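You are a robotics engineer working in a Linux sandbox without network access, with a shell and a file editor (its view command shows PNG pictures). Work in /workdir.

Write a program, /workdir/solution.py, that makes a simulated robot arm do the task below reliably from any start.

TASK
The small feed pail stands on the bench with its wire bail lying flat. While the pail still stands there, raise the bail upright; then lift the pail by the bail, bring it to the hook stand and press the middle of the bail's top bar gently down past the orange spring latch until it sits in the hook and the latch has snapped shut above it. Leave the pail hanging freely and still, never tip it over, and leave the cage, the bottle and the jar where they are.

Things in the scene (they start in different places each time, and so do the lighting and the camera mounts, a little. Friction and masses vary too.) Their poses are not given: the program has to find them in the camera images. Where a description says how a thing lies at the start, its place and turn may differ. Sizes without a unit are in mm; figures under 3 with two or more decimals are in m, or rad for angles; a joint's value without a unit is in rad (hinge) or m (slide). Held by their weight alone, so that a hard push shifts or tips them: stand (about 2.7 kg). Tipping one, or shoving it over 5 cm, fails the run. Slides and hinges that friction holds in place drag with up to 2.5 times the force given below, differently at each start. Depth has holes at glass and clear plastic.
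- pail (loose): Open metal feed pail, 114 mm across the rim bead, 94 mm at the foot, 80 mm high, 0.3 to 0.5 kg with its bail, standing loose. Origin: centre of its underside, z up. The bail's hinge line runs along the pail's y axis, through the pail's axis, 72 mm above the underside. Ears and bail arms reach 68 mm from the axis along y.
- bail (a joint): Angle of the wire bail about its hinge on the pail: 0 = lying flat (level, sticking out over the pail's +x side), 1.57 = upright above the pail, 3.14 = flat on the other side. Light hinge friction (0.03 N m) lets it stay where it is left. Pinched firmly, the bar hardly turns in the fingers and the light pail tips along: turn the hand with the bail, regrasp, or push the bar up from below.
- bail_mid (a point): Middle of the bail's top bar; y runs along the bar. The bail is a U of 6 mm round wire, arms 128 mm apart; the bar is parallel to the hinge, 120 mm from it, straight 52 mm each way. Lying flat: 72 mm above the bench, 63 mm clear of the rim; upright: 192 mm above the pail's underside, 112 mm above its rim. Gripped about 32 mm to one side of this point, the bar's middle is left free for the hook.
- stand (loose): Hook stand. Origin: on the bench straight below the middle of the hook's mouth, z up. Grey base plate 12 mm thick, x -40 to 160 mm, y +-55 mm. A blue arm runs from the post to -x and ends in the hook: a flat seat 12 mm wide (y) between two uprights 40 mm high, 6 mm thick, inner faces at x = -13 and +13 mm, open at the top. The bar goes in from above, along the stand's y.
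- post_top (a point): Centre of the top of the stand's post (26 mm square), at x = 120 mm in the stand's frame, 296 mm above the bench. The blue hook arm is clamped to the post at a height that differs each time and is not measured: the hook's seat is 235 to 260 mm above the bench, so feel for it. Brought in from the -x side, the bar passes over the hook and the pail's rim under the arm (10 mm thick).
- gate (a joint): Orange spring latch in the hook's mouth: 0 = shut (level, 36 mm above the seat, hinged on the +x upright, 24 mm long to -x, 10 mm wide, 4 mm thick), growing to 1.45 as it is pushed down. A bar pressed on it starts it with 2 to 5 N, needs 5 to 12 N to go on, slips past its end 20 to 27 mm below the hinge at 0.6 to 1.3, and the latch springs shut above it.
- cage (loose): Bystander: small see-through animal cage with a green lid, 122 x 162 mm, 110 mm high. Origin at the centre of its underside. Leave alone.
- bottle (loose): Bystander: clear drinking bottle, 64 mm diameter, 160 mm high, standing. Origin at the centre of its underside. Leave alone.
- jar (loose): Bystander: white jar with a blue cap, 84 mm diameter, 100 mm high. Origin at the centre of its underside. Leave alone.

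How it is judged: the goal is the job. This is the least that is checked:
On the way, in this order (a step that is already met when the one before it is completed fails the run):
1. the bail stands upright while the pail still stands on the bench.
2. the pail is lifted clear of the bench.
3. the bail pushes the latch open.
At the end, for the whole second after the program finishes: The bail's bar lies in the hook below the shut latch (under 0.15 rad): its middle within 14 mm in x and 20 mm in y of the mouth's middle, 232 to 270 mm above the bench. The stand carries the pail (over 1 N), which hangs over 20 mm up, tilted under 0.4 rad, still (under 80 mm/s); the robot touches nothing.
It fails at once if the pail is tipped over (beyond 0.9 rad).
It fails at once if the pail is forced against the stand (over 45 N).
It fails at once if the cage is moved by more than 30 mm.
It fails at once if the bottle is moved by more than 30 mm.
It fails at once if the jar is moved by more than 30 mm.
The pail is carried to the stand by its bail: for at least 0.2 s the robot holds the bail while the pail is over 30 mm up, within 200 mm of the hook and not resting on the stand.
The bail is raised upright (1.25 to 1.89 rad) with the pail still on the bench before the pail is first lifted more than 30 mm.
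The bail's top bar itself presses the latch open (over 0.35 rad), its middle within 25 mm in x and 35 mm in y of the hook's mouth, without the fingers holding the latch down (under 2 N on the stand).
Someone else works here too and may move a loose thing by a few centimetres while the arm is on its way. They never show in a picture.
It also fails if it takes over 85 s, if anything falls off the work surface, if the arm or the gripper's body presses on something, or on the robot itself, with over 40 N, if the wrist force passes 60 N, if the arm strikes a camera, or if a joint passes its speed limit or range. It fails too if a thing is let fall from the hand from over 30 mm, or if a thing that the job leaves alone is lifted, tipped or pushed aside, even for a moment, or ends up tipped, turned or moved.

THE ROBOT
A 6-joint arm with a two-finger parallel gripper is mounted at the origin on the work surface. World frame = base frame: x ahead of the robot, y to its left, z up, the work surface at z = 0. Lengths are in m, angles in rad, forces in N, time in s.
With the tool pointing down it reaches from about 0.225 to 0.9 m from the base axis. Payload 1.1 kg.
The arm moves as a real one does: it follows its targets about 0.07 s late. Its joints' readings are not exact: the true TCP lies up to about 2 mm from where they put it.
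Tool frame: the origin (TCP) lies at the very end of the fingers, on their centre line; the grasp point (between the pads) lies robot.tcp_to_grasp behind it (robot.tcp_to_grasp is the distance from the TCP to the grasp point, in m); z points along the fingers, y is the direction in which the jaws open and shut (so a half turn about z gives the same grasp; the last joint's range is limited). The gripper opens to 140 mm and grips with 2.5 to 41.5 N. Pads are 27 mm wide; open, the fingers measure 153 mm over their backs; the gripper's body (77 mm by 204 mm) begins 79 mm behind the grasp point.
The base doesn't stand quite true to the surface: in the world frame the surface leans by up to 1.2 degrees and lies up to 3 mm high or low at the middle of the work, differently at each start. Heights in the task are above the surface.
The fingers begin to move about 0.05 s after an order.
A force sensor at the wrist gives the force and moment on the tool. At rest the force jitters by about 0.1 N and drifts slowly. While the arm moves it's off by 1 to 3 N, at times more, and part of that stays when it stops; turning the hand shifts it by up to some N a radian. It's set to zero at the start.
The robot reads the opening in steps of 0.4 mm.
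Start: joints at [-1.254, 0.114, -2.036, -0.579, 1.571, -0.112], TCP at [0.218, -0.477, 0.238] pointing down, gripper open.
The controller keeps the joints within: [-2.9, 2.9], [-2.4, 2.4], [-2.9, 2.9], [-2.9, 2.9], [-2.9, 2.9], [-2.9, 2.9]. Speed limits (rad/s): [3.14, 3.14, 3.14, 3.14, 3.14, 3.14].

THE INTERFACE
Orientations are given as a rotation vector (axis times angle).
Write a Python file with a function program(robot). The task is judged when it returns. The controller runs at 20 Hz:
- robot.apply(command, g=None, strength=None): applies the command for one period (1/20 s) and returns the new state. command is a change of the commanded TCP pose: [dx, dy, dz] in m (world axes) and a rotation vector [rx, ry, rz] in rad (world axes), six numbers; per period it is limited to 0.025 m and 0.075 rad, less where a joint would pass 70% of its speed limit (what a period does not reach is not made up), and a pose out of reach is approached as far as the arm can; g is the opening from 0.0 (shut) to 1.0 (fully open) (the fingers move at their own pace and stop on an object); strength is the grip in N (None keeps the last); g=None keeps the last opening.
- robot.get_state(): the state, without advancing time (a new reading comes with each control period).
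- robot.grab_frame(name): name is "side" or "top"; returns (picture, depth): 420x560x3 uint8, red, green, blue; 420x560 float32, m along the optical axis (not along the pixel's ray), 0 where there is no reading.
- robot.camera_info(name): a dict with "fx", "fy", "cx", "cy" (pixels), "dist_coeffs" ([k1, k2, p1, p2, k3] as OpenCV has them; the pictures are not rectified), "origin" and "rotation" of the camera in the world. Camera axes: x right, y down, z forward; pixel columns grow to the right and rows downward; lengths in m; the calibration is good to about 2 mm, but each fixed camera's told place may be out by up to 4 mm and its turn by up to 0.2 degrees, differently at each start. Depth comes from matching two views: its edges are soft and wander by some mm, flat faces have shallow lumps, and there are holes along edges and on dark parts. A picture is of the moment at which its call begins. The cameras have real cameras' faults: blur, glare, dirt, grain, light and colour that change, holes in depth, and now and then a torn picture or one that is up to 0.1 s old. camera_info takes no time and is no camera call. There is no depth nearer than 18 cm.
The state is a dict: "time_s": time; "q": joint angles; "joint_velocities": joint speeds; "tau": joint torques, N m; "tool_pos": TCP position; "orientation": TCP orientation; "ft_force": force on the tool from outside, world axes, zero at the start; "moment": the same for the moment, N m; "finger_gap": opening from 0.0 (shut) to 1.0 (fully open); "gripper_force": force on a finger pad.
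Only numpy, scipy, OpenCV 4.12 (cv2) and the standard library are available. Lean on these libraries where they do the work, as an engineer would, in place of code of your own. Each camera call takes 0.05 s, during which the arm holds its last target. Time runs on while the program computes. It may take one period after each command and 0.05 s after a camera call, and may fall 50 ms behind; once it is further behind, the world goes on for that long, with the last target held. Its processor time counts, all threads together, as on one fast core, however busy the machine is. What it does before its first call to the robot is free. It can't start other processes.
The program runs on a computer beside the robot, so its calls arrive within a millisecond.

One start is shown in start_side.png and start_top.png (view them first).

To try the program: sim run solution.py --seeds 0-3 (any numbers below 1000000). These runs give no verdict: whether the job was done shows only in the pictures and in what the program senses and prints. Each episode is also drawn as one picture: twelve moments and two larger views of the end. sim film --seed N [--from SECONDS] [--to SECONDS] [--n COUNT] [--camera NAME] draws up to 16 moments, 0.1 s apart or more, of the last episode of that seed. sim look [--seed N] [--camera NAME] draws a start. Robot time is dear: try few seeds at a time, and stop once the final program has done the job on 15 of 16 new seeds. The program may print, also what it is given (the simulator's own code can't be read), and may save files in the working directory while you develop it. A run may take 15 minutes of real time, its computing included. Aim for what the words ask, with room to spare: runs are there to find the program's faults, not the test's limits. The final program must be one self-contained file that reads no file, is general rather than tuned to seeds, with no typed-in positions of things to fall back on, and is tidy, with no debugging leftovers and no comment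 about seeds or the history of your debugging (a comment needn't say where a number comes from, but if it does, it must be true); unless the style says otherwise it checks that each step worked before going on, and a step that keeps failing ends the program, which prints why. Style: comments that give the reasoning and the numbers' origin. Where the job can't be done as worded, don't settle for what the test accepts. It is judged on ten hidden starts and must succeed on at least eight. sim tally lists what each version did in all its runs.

```bash
cd /workdir; ls -la; sim --help; nproc; python3 -c "import cv2,scipy;print(cv2.__version__,scipy.__version__)"
```

View /workdir/start_side.png

View /workdir/start_top.png

```text
total 780
drwxr-xr-x  3 agent agent   4096 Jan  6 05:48 .
drwxr-xr-x 23 root  root    4096 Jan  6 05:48 ..
drwxr-xr-x  2 agent agent   4096 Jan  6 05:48 pics
-rw-r--r--  1 agent agent 510659 Jan  1  1970 start_side.png
-rw-r--r--  1 agent agent 271267 Jan  1  1970 start_top.png
usage: sim [-h] {run,look,film,tally} ...

positional arguments:
  {run,look,film,tally}

options:
  -h, --help            show this help message and exit
4
4.12.0 1.16.1
```

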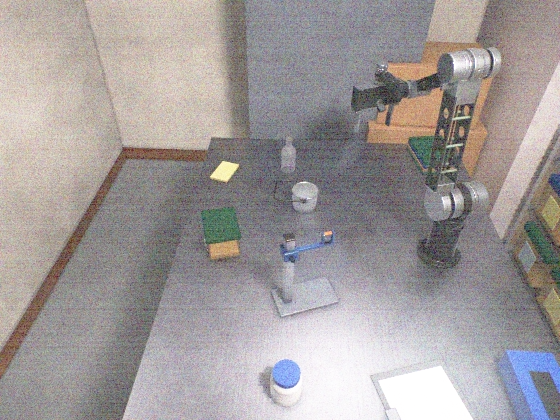

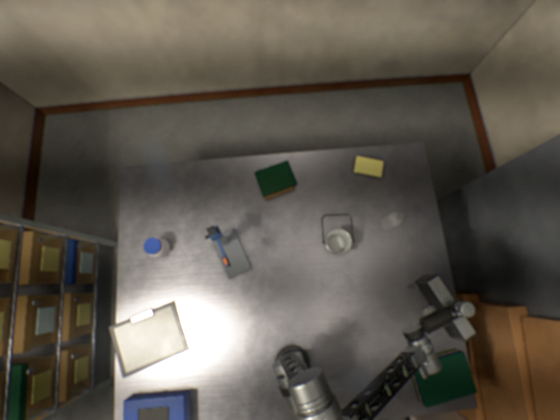

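```bash
cd /workdir; for c in run look film tally; do sim $c --help; done; ls pics
cat > probe.py <<'E'
import numpy as np, pickle, time
def program(robot):
    s=robot.get_state(); print(s, robot.tcp_to_grasp, [a for a in dir(robot) if not a.startswith('_')])
    d={'state':s}
    for n in ('side','top'):
        d[n+'_info']=robot.camera_info(n); print(d[n+'_info'])
        d[n]=[robot.grab_frame(n) for i in range(8)]
    tag='%d'%(abs(d['top_info']['origin'][0])*1e6)
    pickle.dump(d,open('data/%s.pkl'%tag,'wb')); print(tag)
E
mkdir -p data; sim run probe.py --seeds 0-3
```

```text
usage: sim run [-h] [--seeds SEEDS] [--film] program

positional arguments:
  program

options:
  -h, --help     show this help message and exit
  --seeds SEEDS
  --film
usage: sim look [-h] [--seed SEED] [--camera CAMERA]

options:
  -h, --help       show this help message and exit
  --seed SEED
  --camera CAMERA
usage: sim film [-h] [--seed SEED] [--from START] [--to STOP] [--n N]
                [--camera CAMERA]

options:
  -h, --help       show this help message and exit
  --seed SEED
  --from START
  --to STOP
  --n N
  --camera CAMERA
usage: sim tally [-h] [program]

positional arguments:
  program

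options:
  -h, --help  show this help message and exit
seed 0: ran (2.1 s)
  peaks (forces smoothed over 0.04 s; joint_speed as a share of its limit): {'wrist_N': 0.02, 'joint_speed': 0.0}
  printed:
    {'time_s': 0.0, 'q': array([-1.25401539,  0.11380476, -2.03569589, -0.57774692,  1.57080774,
           -0.11205054]), 'joint_velocities': array([ 5.09359188e-04, -4.58145274e-04, -3.15004819e-04, -6.02108016e-04,
           -5.26444177e-04,  1.06036813e-05]), 'tau': array([ -0.02035656, -14.33069679,  11.22405756,  -2.22382068,
            -0.02203913,   0.02520406]), 'tool_pos': array([ 0.21821124, -0.47726045,  0.23832659]), 'orientation': array([-2.64272709e+00,  1.69757020e+00,  1.15497289e-03]), 'ft_force': array([0., 0., 0.]), 'moment': array([-5.54048008e-05, -7.79563248e-04,  4.71565916e-04]), 'gripper_force': 0.0, 'finger_gap': 1.0009739329704956} 0.0115 ['PlanningError', 'apply', 'camera_info', 'get_state', 'grab_frame', 'tcp_to_grasp']
    {'fx': 437.675, 'fy': 437.675, 'cx': 276.96250000000003, 'cy': 208.625, 'dist_coeffs': array([0.069, 0.   , 0.   , 0.   , 0.   ]), 'origin': array([0.535949  , 1.11212224, 1.16464626]), 'rotation': array([-0.10734107,  2.84392052, -1.29428486])}
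    {'fx': 292.5, 'fy': 292.5, 'cx': 281.25, 'cy': 214.75, 'dist_coeffs': array([-0.0298,  0.    ,  0.    ,  0.    ,  0.    ]), 'origin': array([ 0.34846789, -0.02050157,  1.30059463]), 'rotation': array([-2.07460109,  2.12658004, -0.22030093])}
    348467
seed 1: ran (2.1 s)
  peaks (forces smoothed over 0.04 s; joint_speed as a share of its limit): {'wrist_N': 0.02, 'joint_speed': 0.0}
  printed:
    {'time_s': 0.0, 'q': array([-1.2540073 ,  0.11448255, -2.03572792, -0.57777169,  1.57080072,
           -0.11198807]), 'joint_velocities': array([-7.32404365e-05,  2.10988664e-04, -4.44430362e-04,  7.03121638e-04,
            8.22128288e-04,  8.20198145e-04]), 'tau': array([  0.26026213, -12.60624255,  11.2092815 ,  -2.20723555,
             0.06535456,   0.05905571]), 'tool_pos': array([ 0.21820938, -0.47724652,  0.23796183]), 'orientation': array([-2.64232143e+00,  1.69741112e+00,  1.99621805e-03]), 'ft_force': array([0., 0., 0.]), 'moment': array([0.00903558, 0.00602337, 0.00340471]), 'gripper_force': 0.0, 'finger_gap': 1.0009739329704956} 0.0115 ['PlanningError', 'apply', 'camera_info', 'get_state', 'grab_frame', 'tcp_to_grasp']
    {'fx': 437.675, 'fy': 437.675, 'cx': 276.96250000000003, 'cy': 208.625, 'dist_coeffs': array([0.069, 0.   , 0.   , 0.   , 0.   ]), 'origin': array([0.5543298 , 1.14083001, 1.16308113]), 'rotation': array([-0.05433847,  2.84078897, -1.30170617])}
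    {'fx': 292.5, 'fy': 292.5, 'cx': 281.25, 'cy': 214.75, 'dist_coeffs': array([-0.0298,  0.    ,  0.    ,  0.    ,  0.    ]), 'origin': array([0.35489949, 0.00524477, 1.32460945]), 'rotation': array([-2.06634036,  2.15084338, -0.22067274])}
    354899
seed 2: ran (2.1 s)
  peaks (forces smoothed over 0.04 s; joint_speed as a share of its limit): {'wrist_N': 0.02, 'joint_speed': 0.0}
  printed:
    {'time_s': 0.0, 'q': array([-1.25395587,  0.11447708, -2.03571254, -0.5777488 ,  1.57079154,
           -0.11196904]), 'joint_velocities': array([-2.98533694e-04, -3.61618759e-04,  7.80777187e-04, -4.26311504e-04,
           -6.96044790e-05, -4.46865074e-04]), 'tau': array([ -0.08510665, -12.53658566,  11.22607674,  -2.22502816,
            -0.02040804,  -0.0457921 ]), 'tool_pos': array([ 0.21823236, -0.47723738,  0.23796842]), 'orientation': array([-2.64235388e+00,  1.69737148e+00,  2.00785310e-03]), 'ft_force': array([0., 0., 0.]), 'moment': array([-0.00013871,  0.00131267,  0.00098988]), 'gripper_force': 0.0, 'finger_gap': 1.0009739329704956} 0.0115 ['PlanningError', 'apply', 'camera_info', 'get_state', 'grab_frame', 'tcp_to_grasp']
    {'fx': 437.675, 'fy': 437.675, 'cx': 276.96250000000003, 'cy': 208.625, 'dist_coeffs': array([0.069, 0.   , 0.   , 0.   , 0.   ]), 'origin': array([0.52658888, 1.1257067 , 1.20000059]), 'rotation': array([-0.10593294,  2.83618476, -1.27181587])}
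    {'fx': 292.5, 'fy': 292.5, 'cx': 281.25, 'cy': 214.75, 'dist_coeffs': array([-0.0298,  0.    ,  0.    ,  0.    ,  0.    ]), 'origin': array([0.33800639, 0.00334738, 1.32239408]), 'rotation': array([-1.99354999,  2.20501417, -0.23883933])}
    338006
seed 3: ran (2.1 s)
  peaks (forces smoothed over 0.04 s; joint_speed as a share of its limit): {'wrist_N': 0.02, 'joint_speed': 0.0}
  printed:
    {'time_s': 0.0, 'q': array([-1.25397215,  0.11382473, -2.03698335, -0.57775402,  1.57085792,
           -0.11200023]), 'joint_velocities': array([-4.98681159e-04,  3.61496817e-04,  2.00273803e-05,  6.00340223e-04,
           -3.40520577e-04, -6.38643717e-04]), 'tau': array([-2.56188787e-01, -1.47381637e+01,  1.02131827e+01, -2.14193020e+00,
           -2.33032484e-03, -9.38955763e-03]), 'tool_pos': array([ 0.2180664, -0.4767088,  0.2377101]), 'orientation': array([-2.64199704,  1.69711459,  0.00268862]), 'ft_force': array([0., 0., 0.]), 'moment': array([-0.00711321,  0.00111412,  0.00542258]), 'gripper_force': 0.0, 'finger_gap': 1.0009739329704956} 0.0115 ['PlanningError', 'apply', 'camera_info', 'get_state', 'grab_frame', 'tcp_to_grasp']
    {'fx': 437.675, 'fy': 437.675, 'cx': 276.96250000000003, 'cy': 208.625, 'dist_coeffs': array([0.069, 0.   , 0.   , 0.   , 0.   ]), 'origin': array([0.4922906 , 1.14033014, 1.1517764 ]), 'rotation': array([-0.08340518,  2.80473247, -1.3235092 ])}
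    {'fx': 292.5, 'fy': 292.5, 'cx': 281.25, 'cy': 214.75, 'dist_coeffs': array([-0.0298,  0.    ,  0.    ,  0.    ,  0.    ]), 'origin': array([ 0.32969204, -0.0028246 ,  1.31776694]), 'rotation': array([-2.1254597 ,  2.07959958, -0.20903076])}
    329692
4 run
```

```bash
cd /workdir; ls pics data; cat > v.py <<'E'
import pickle,glob,cv2,numpy as np
from scipy.spatial.transform import Rotation as R
def cloud(info,d):
    K=np.array([[info['fx'],0,info['cx']],[0,info['fy'],info['cy']],[0,0,1]])
    u,v=np.meshgrid(np.arange(560.),np.arange(420.))
    n=cv2.undistortPoints(np.stack([u,v],-1).reshape(-1,1,2),K,info['dist_coeffs']).reshape(420,560,2)
    r=np.dstack([n,np.ones((420,560))])@R.from_rotvec(info['rotation']).as_matrix().T
    return info['origin']+r*d[...,None]
if __name__=='__main__':
  for i,f in enumerate(['348467','354899','338006','329692']):
    D=pickle.load(open('data/%s.pkl'%f,'rb'))
    rows=[]
    for n,(x0,x1,y0,y1),s in (('top',(130,430,140,320),3),('side',(160,385,120,350),4)):
        im=np.mean([a for a,b in D[n]],0).astype('uint8')[...,::-1]
        ds=np.array([b for a,b in D[n]]);ds[ds==0]=np.nan
        d=np.nan_to_num(np.nanmedian(ds,0))
        z=cloud(D[n+'_info'],d)[...,2]
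        c=cv2.applyColorMap((np.sqrt(np.clip((z+.02)/.33,0,1))*255).astype('uint8'),cv2.COLORMAP_TURBO);c[d==0]=0
        rows.append(np.hstack([cv2.resize(a[y0:y1,x0:x1],None,fx=s,fy=s,interpolation=k) for a,k in((im,cv2.INTER_CUBIC),(c,0))]))
    cv2.imwrite('pics/v%d.png'%i,np.vstack(rows))
E
python3 v.py 2>/dev/null
```

View /workdir/pics/v0.png

View /workdir/pics/v1.png

View /workdir/pics/v2.png

View /workdir/pics/v3.png

```text
data:
329692.pkl
338006.pkl
348467.pkl
354899.pkl

pics:
```

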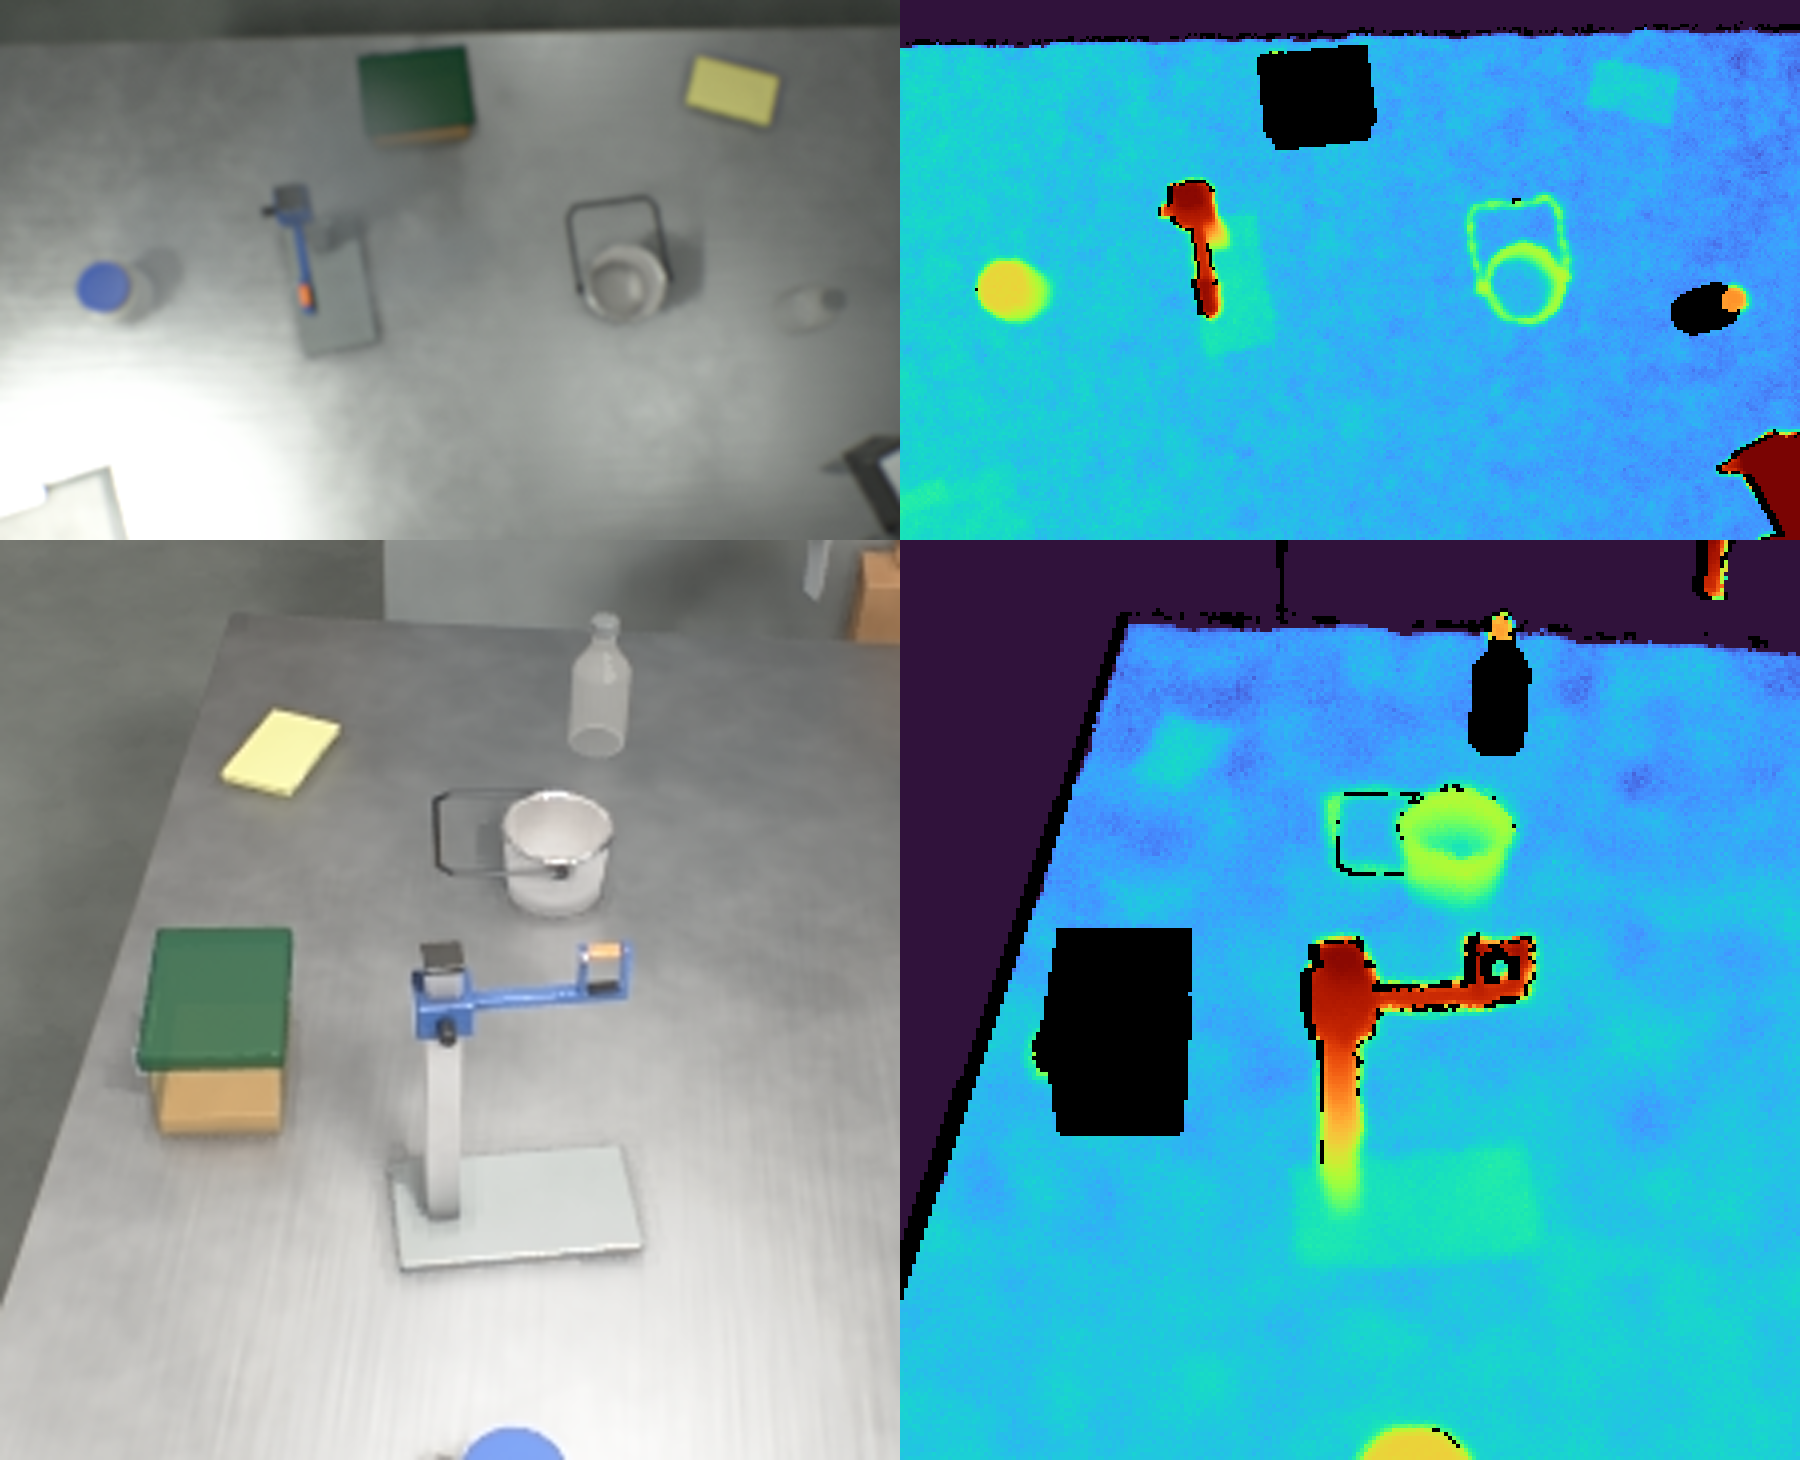

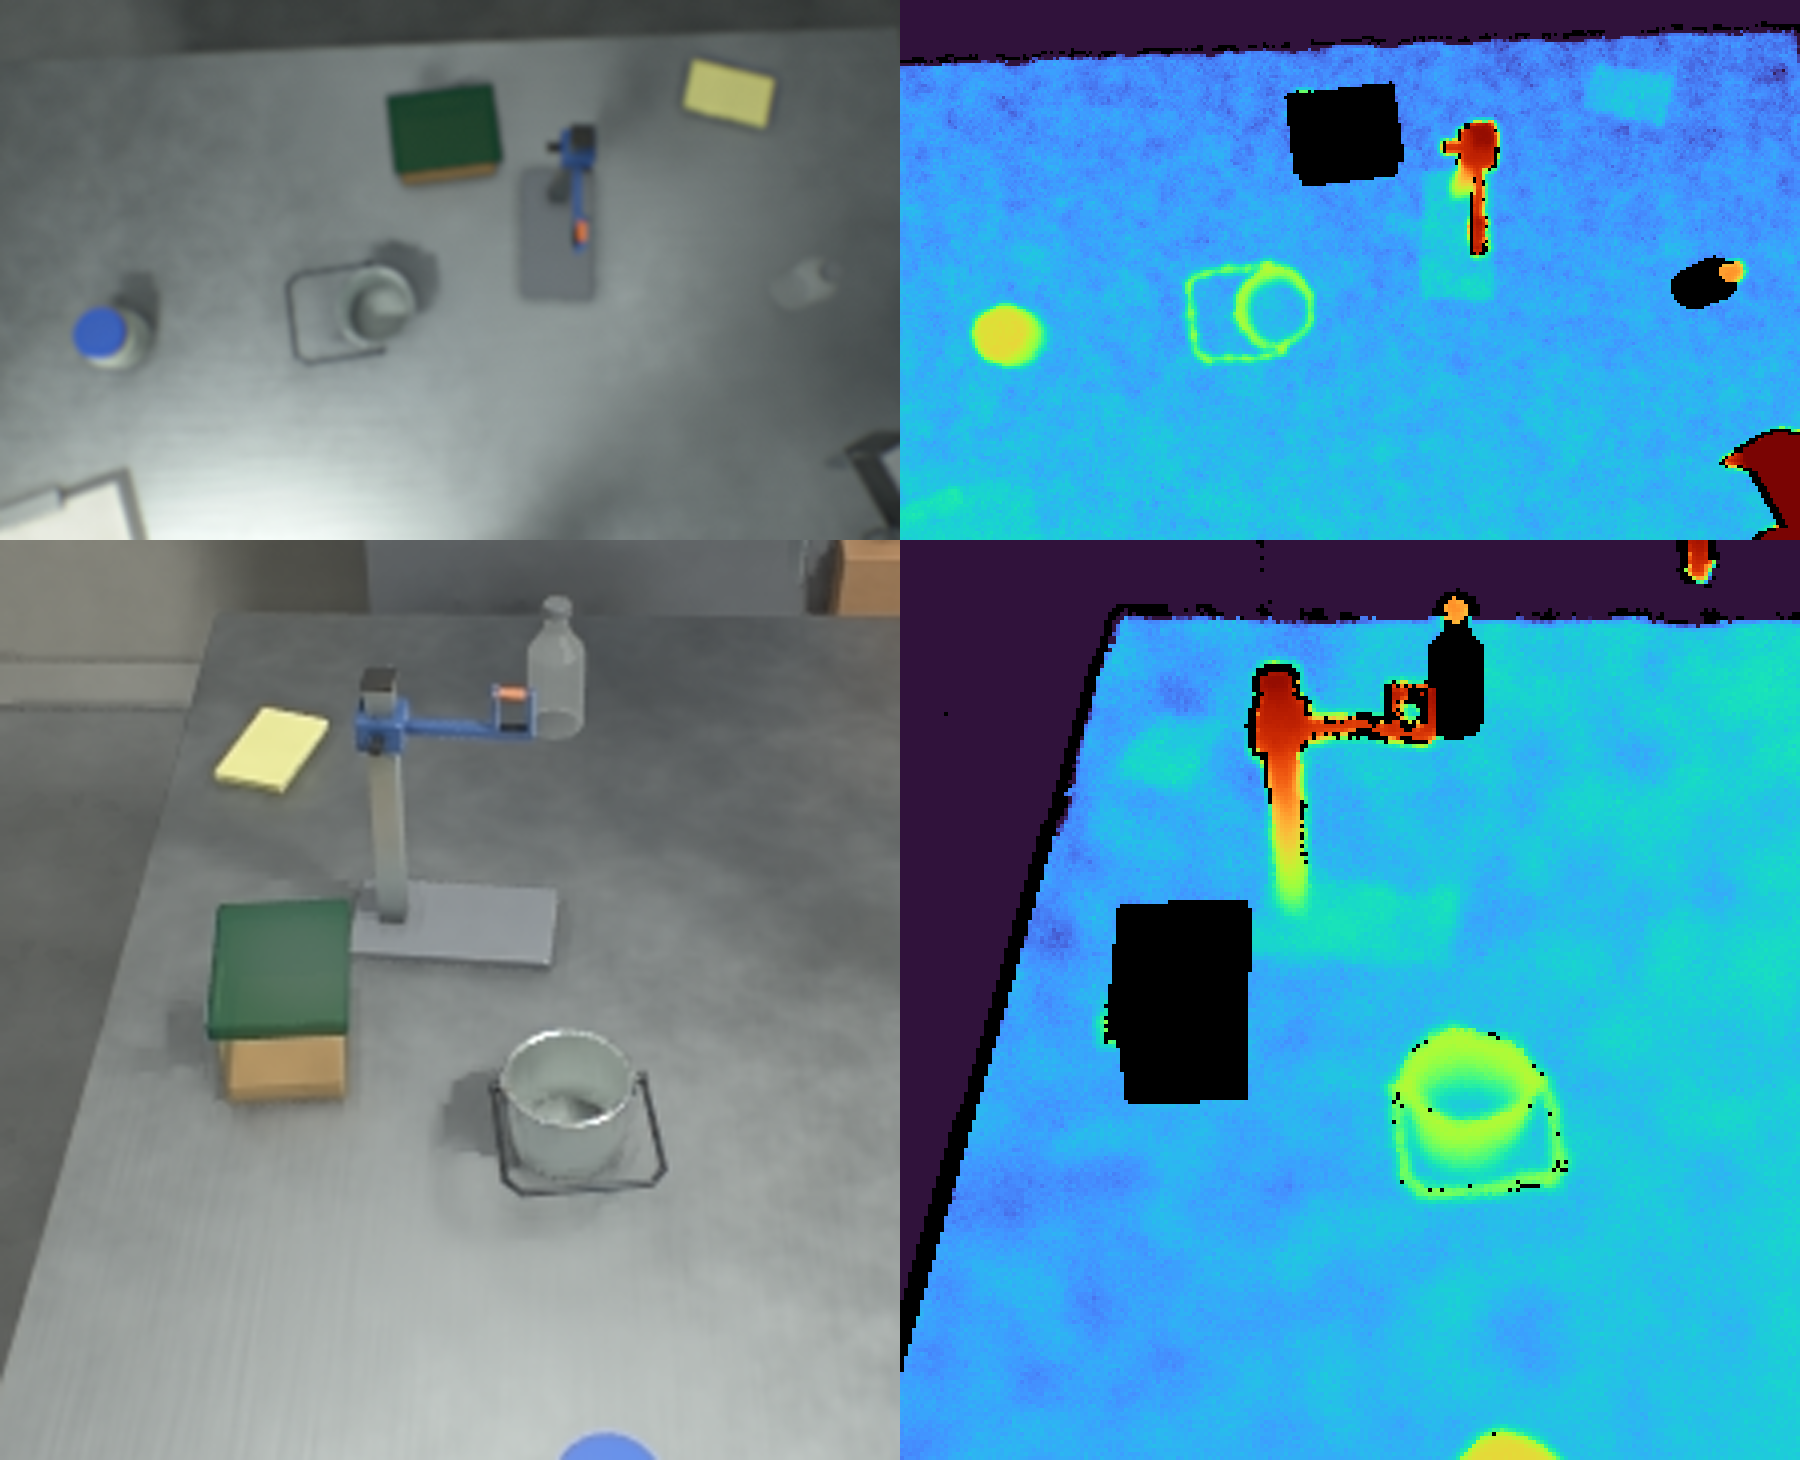

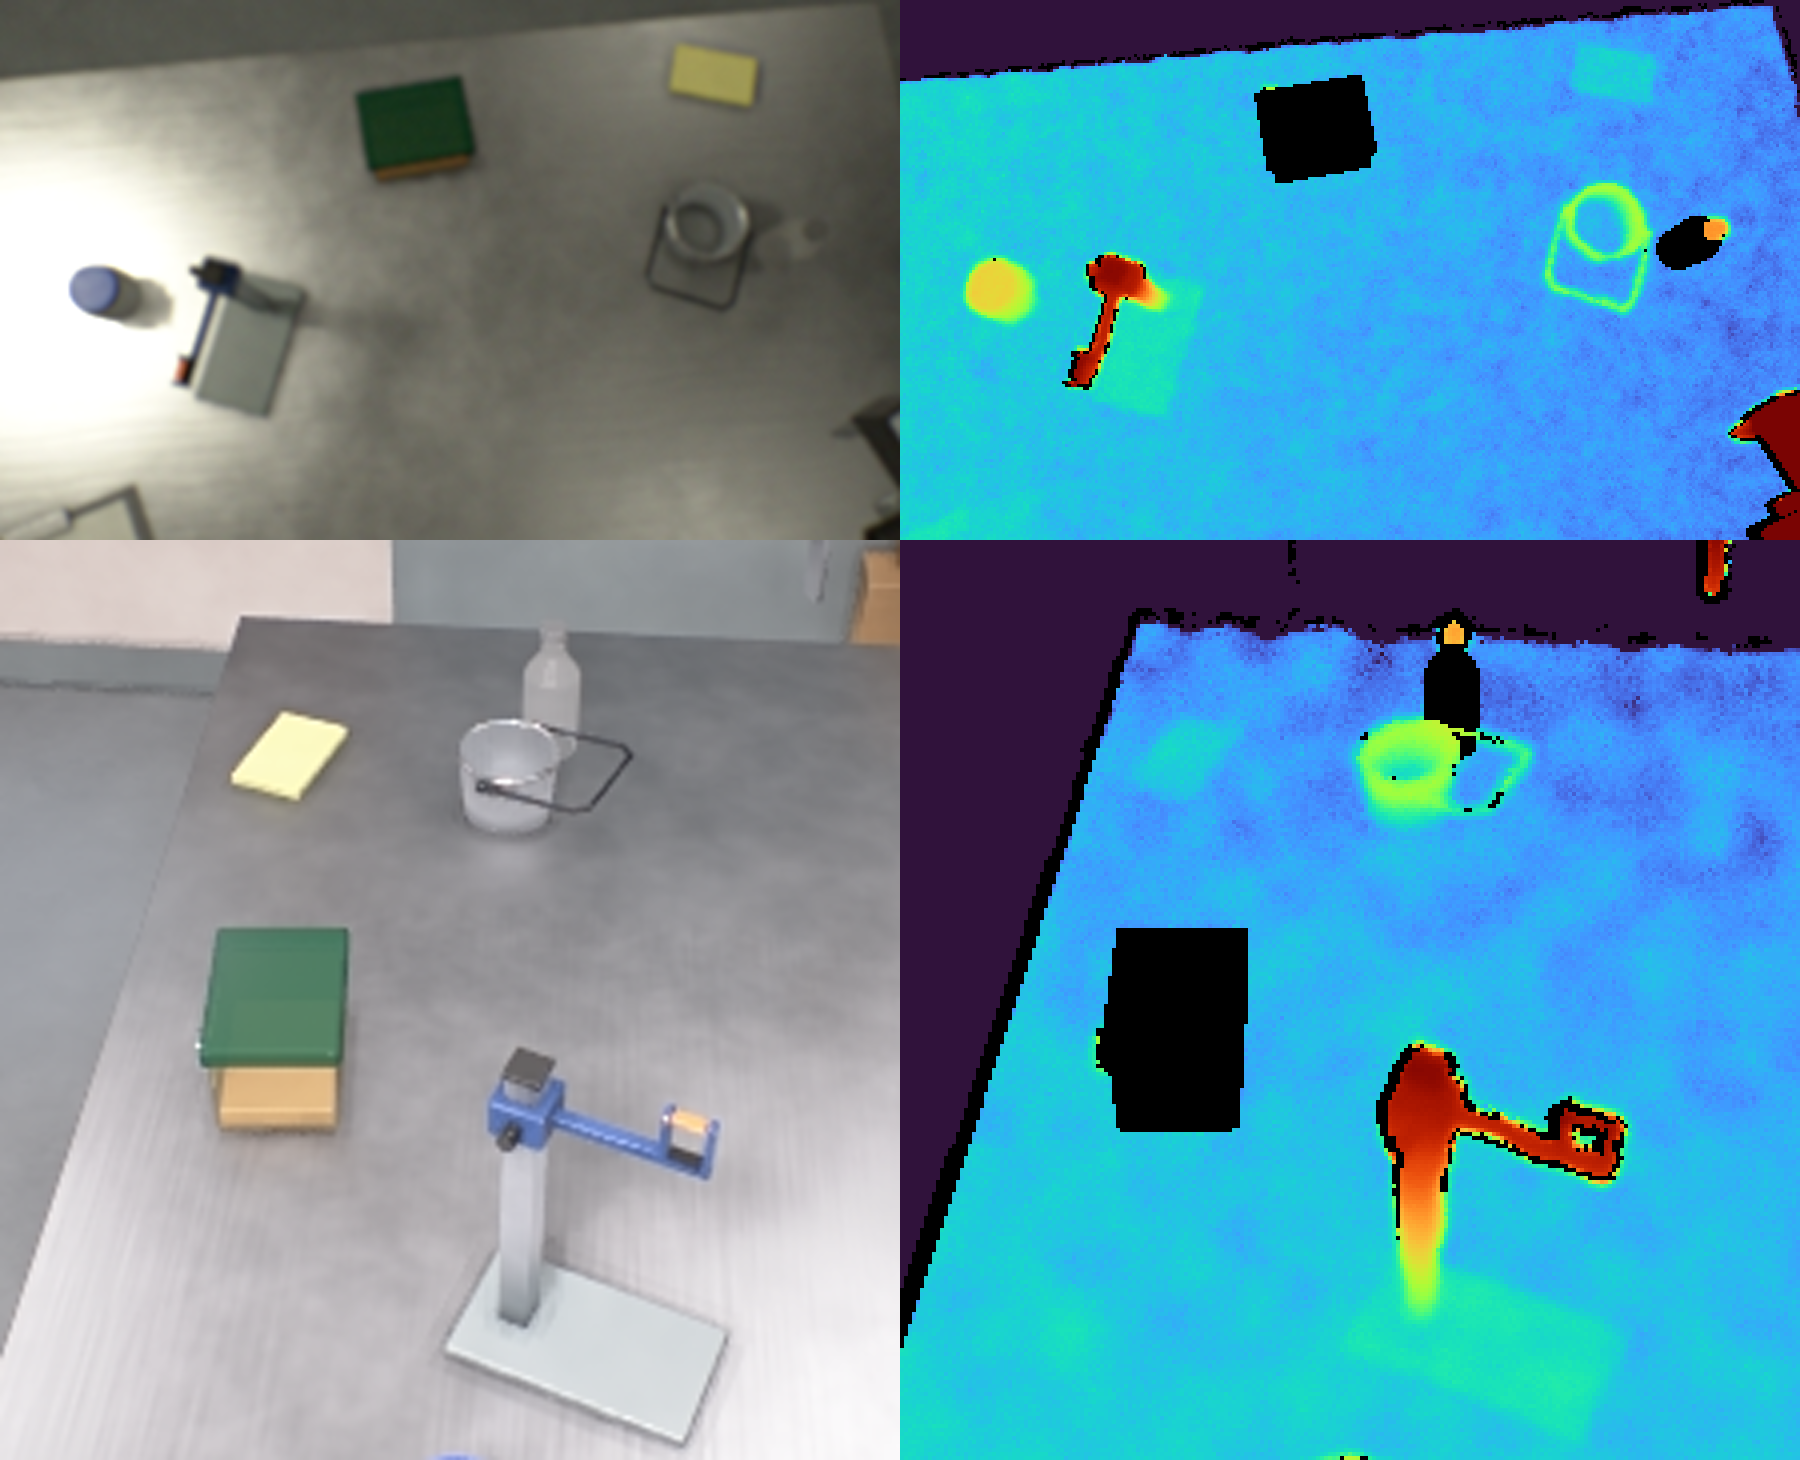

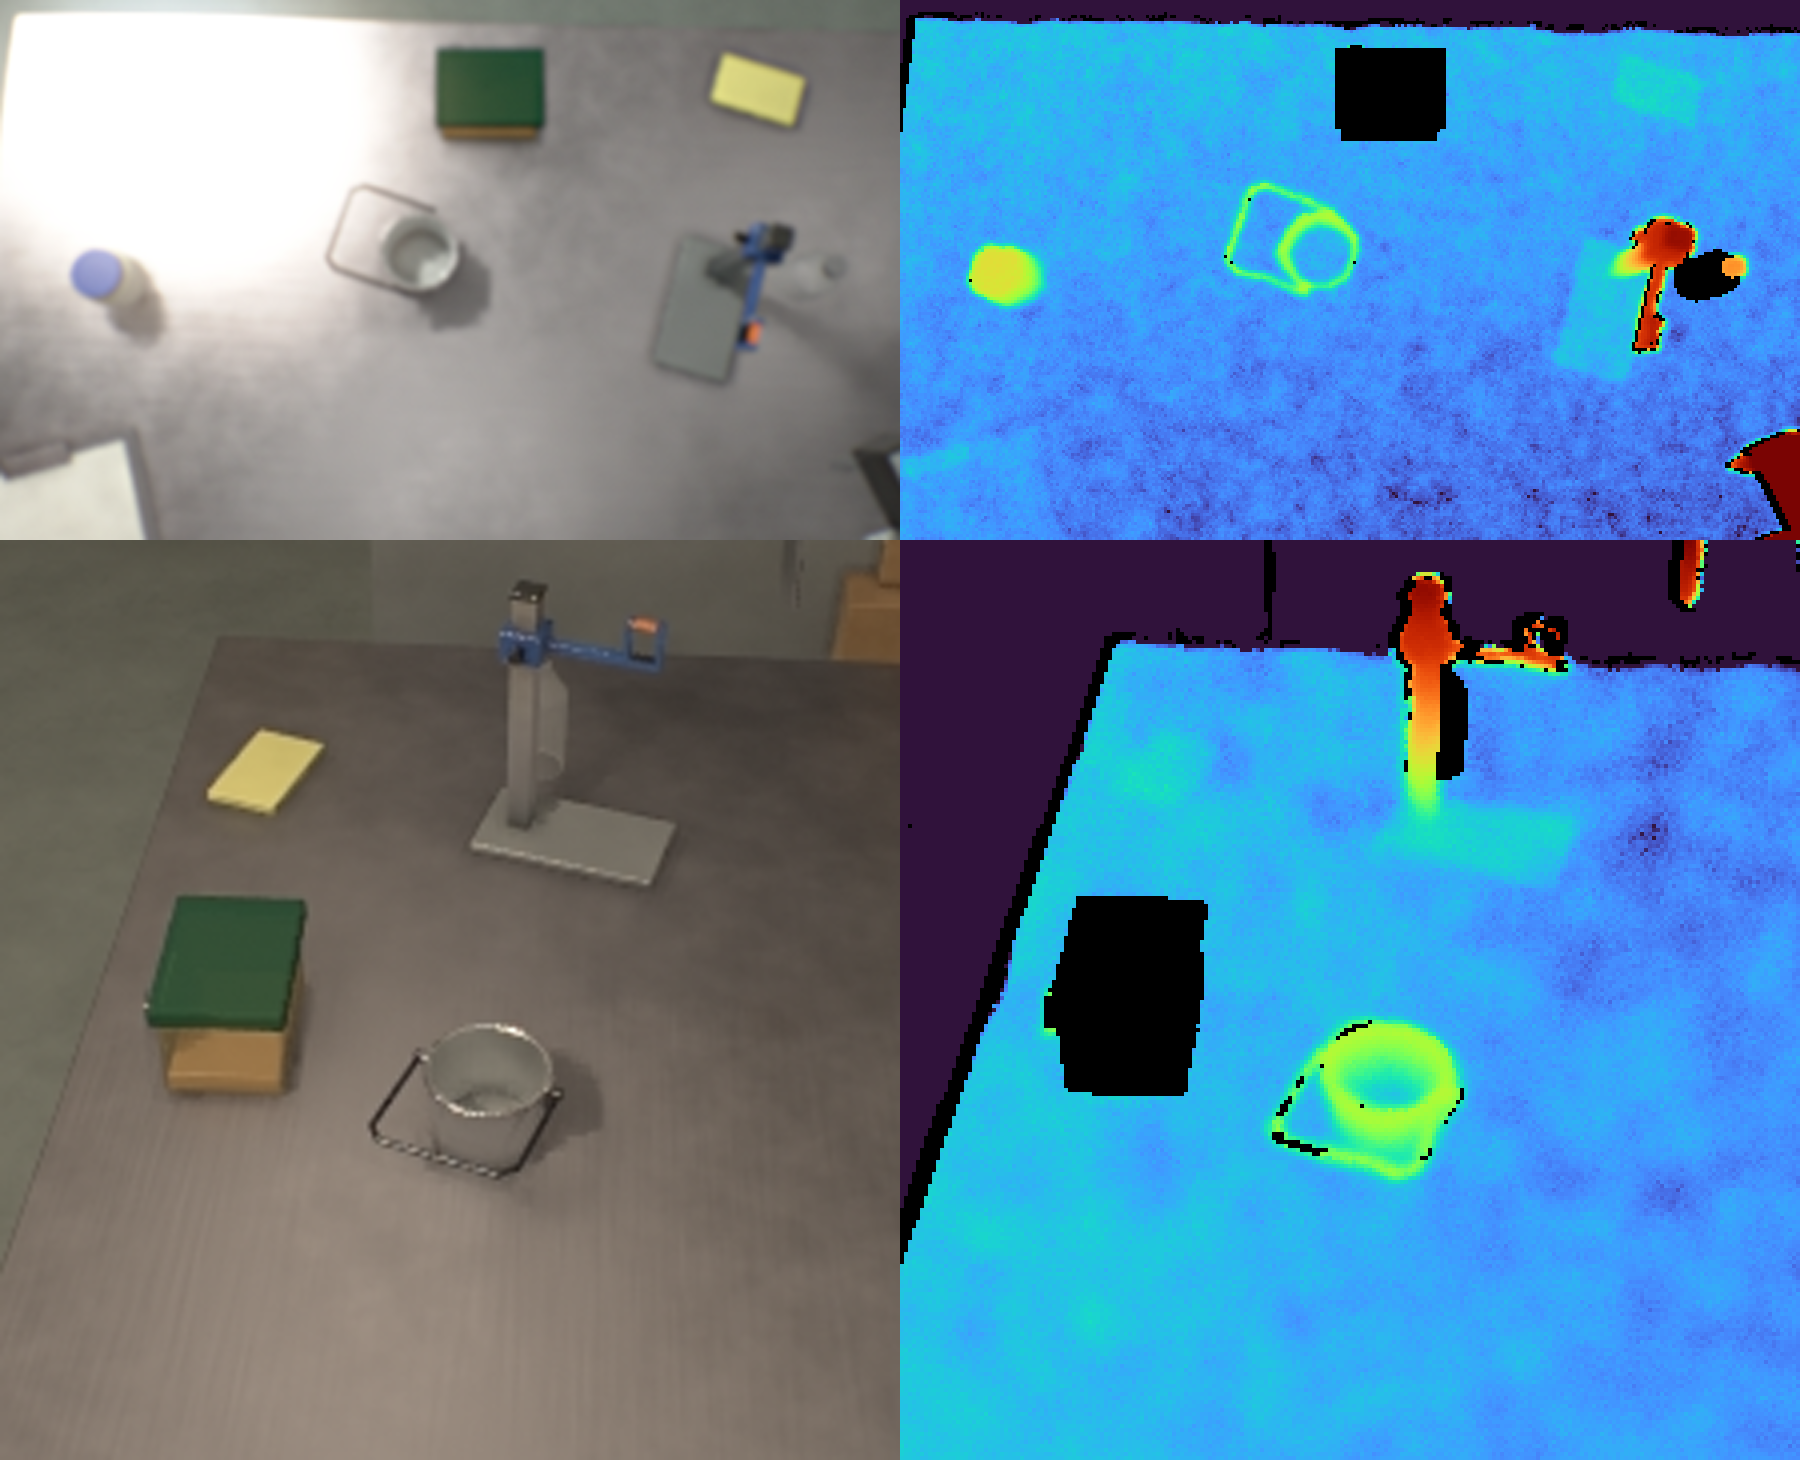

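```bash
cd /workdir; sed -i 's/; print(s, robot.*$//; s/; print(d\[n+._info.\])//; s/range(8)/range(4)/' probe.py; sim run probe.py --seeds 4-19 | grep -E '^seed|^    [0-9]' | paste - - | awk '{print $2,$NF}' | tr -d : > seeds.txt; printf '0 348467\n1 354899\n2 338006\n3 329692\n' >> seeds.txt; while read s t; do mv data/$t.pkl data/s$s.pkl; done < seeds.txt; ls data
cat > probe2.py <<'E'
import numpy as np, pickle
def program(robot):
    L=[];F=[]
    def go(c,n,**k):
        for i in range(n): L.append(robot.apply(np.array(c,float),**k))
    def snap():
        go([0]*6,6); F.append((L[-1],{n:[robot.grab_frame(n) for i in range(3)] for n in('side','top')}))
    go([0,0,.008,0,0,0],25); go([0]*6,8)
    go([.003,.012,0,0,0,0.02],50); snap()
    go([0]*6,25,g=0.0); snap()
    go([0,0,0,0,0,.04],30,g=.25);snap()
    go([0,0,0,.03,0,0],15);go([0,0,0,0,.03,0],15);go([0,0,0,0,-.03,0],15);go([0,0,0,-.03,0,0],15);go([0]*6,10)
    go([.0005,0,0,0,0,0],20);go([0]*6,10);go([0,0,-.0005,0,0,0],20);go([0]*6,10)
    pickle.dump((L,F,{n:robot.camera_info(n) for n in('side','top')}),open('data/motion.pk','wb'))
E
sim run probe2.py --seeds 0; ls pics
cat > v2.py <<'E'
import pickle,cv2,numpy as np
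T=[]
for s in range(20):
    D=pickle.load(open('data/s%d.pkl'%s,'rb'))
    im=np.mean([a for a,b in D['top']],0).astype('uint8')[130:330,120:440,::-1]
    im=cv2.resize(im,None,fx=1.5,fy=1.5,interpolation=cv2.INTER_CUBIC);cv2.putText(im,str(s),(5,20),0,.7,(0,0,255),2);T.append(im)
cv2.imwrite('pics/all.png',np.vstack([np.hstack(T[i:i+4]) for i in range(0,20,4)]))
E
python3 v2.py
```

View /workdir/pics/all.png

```text
s0.pkl
s1.pkl
s10.pkl
s11.pkl
s12.pkl
s13.pkl
s14.pkl
s15.pkl
s16.pkl
s17.pkl
s18.pkl
s19.pkl
s2.pkl
s3.pkl
s4.pkl
s5.pkl
s6.pkl
s7.pkl
s8.pkl
s9.pkl
seed 0: ran (16.5 s)
  peaks (forces smoothed over 0.04 s; joint_speed as a share of its limit): {'wrist_N': 2.21, 'joint_speed': 0.26}
seed 0 drawn, picture: /workdir/pics/film_21_0.png
1 run
film_21_0.png
v0.png
v1.png
v2.png
v3.png
```

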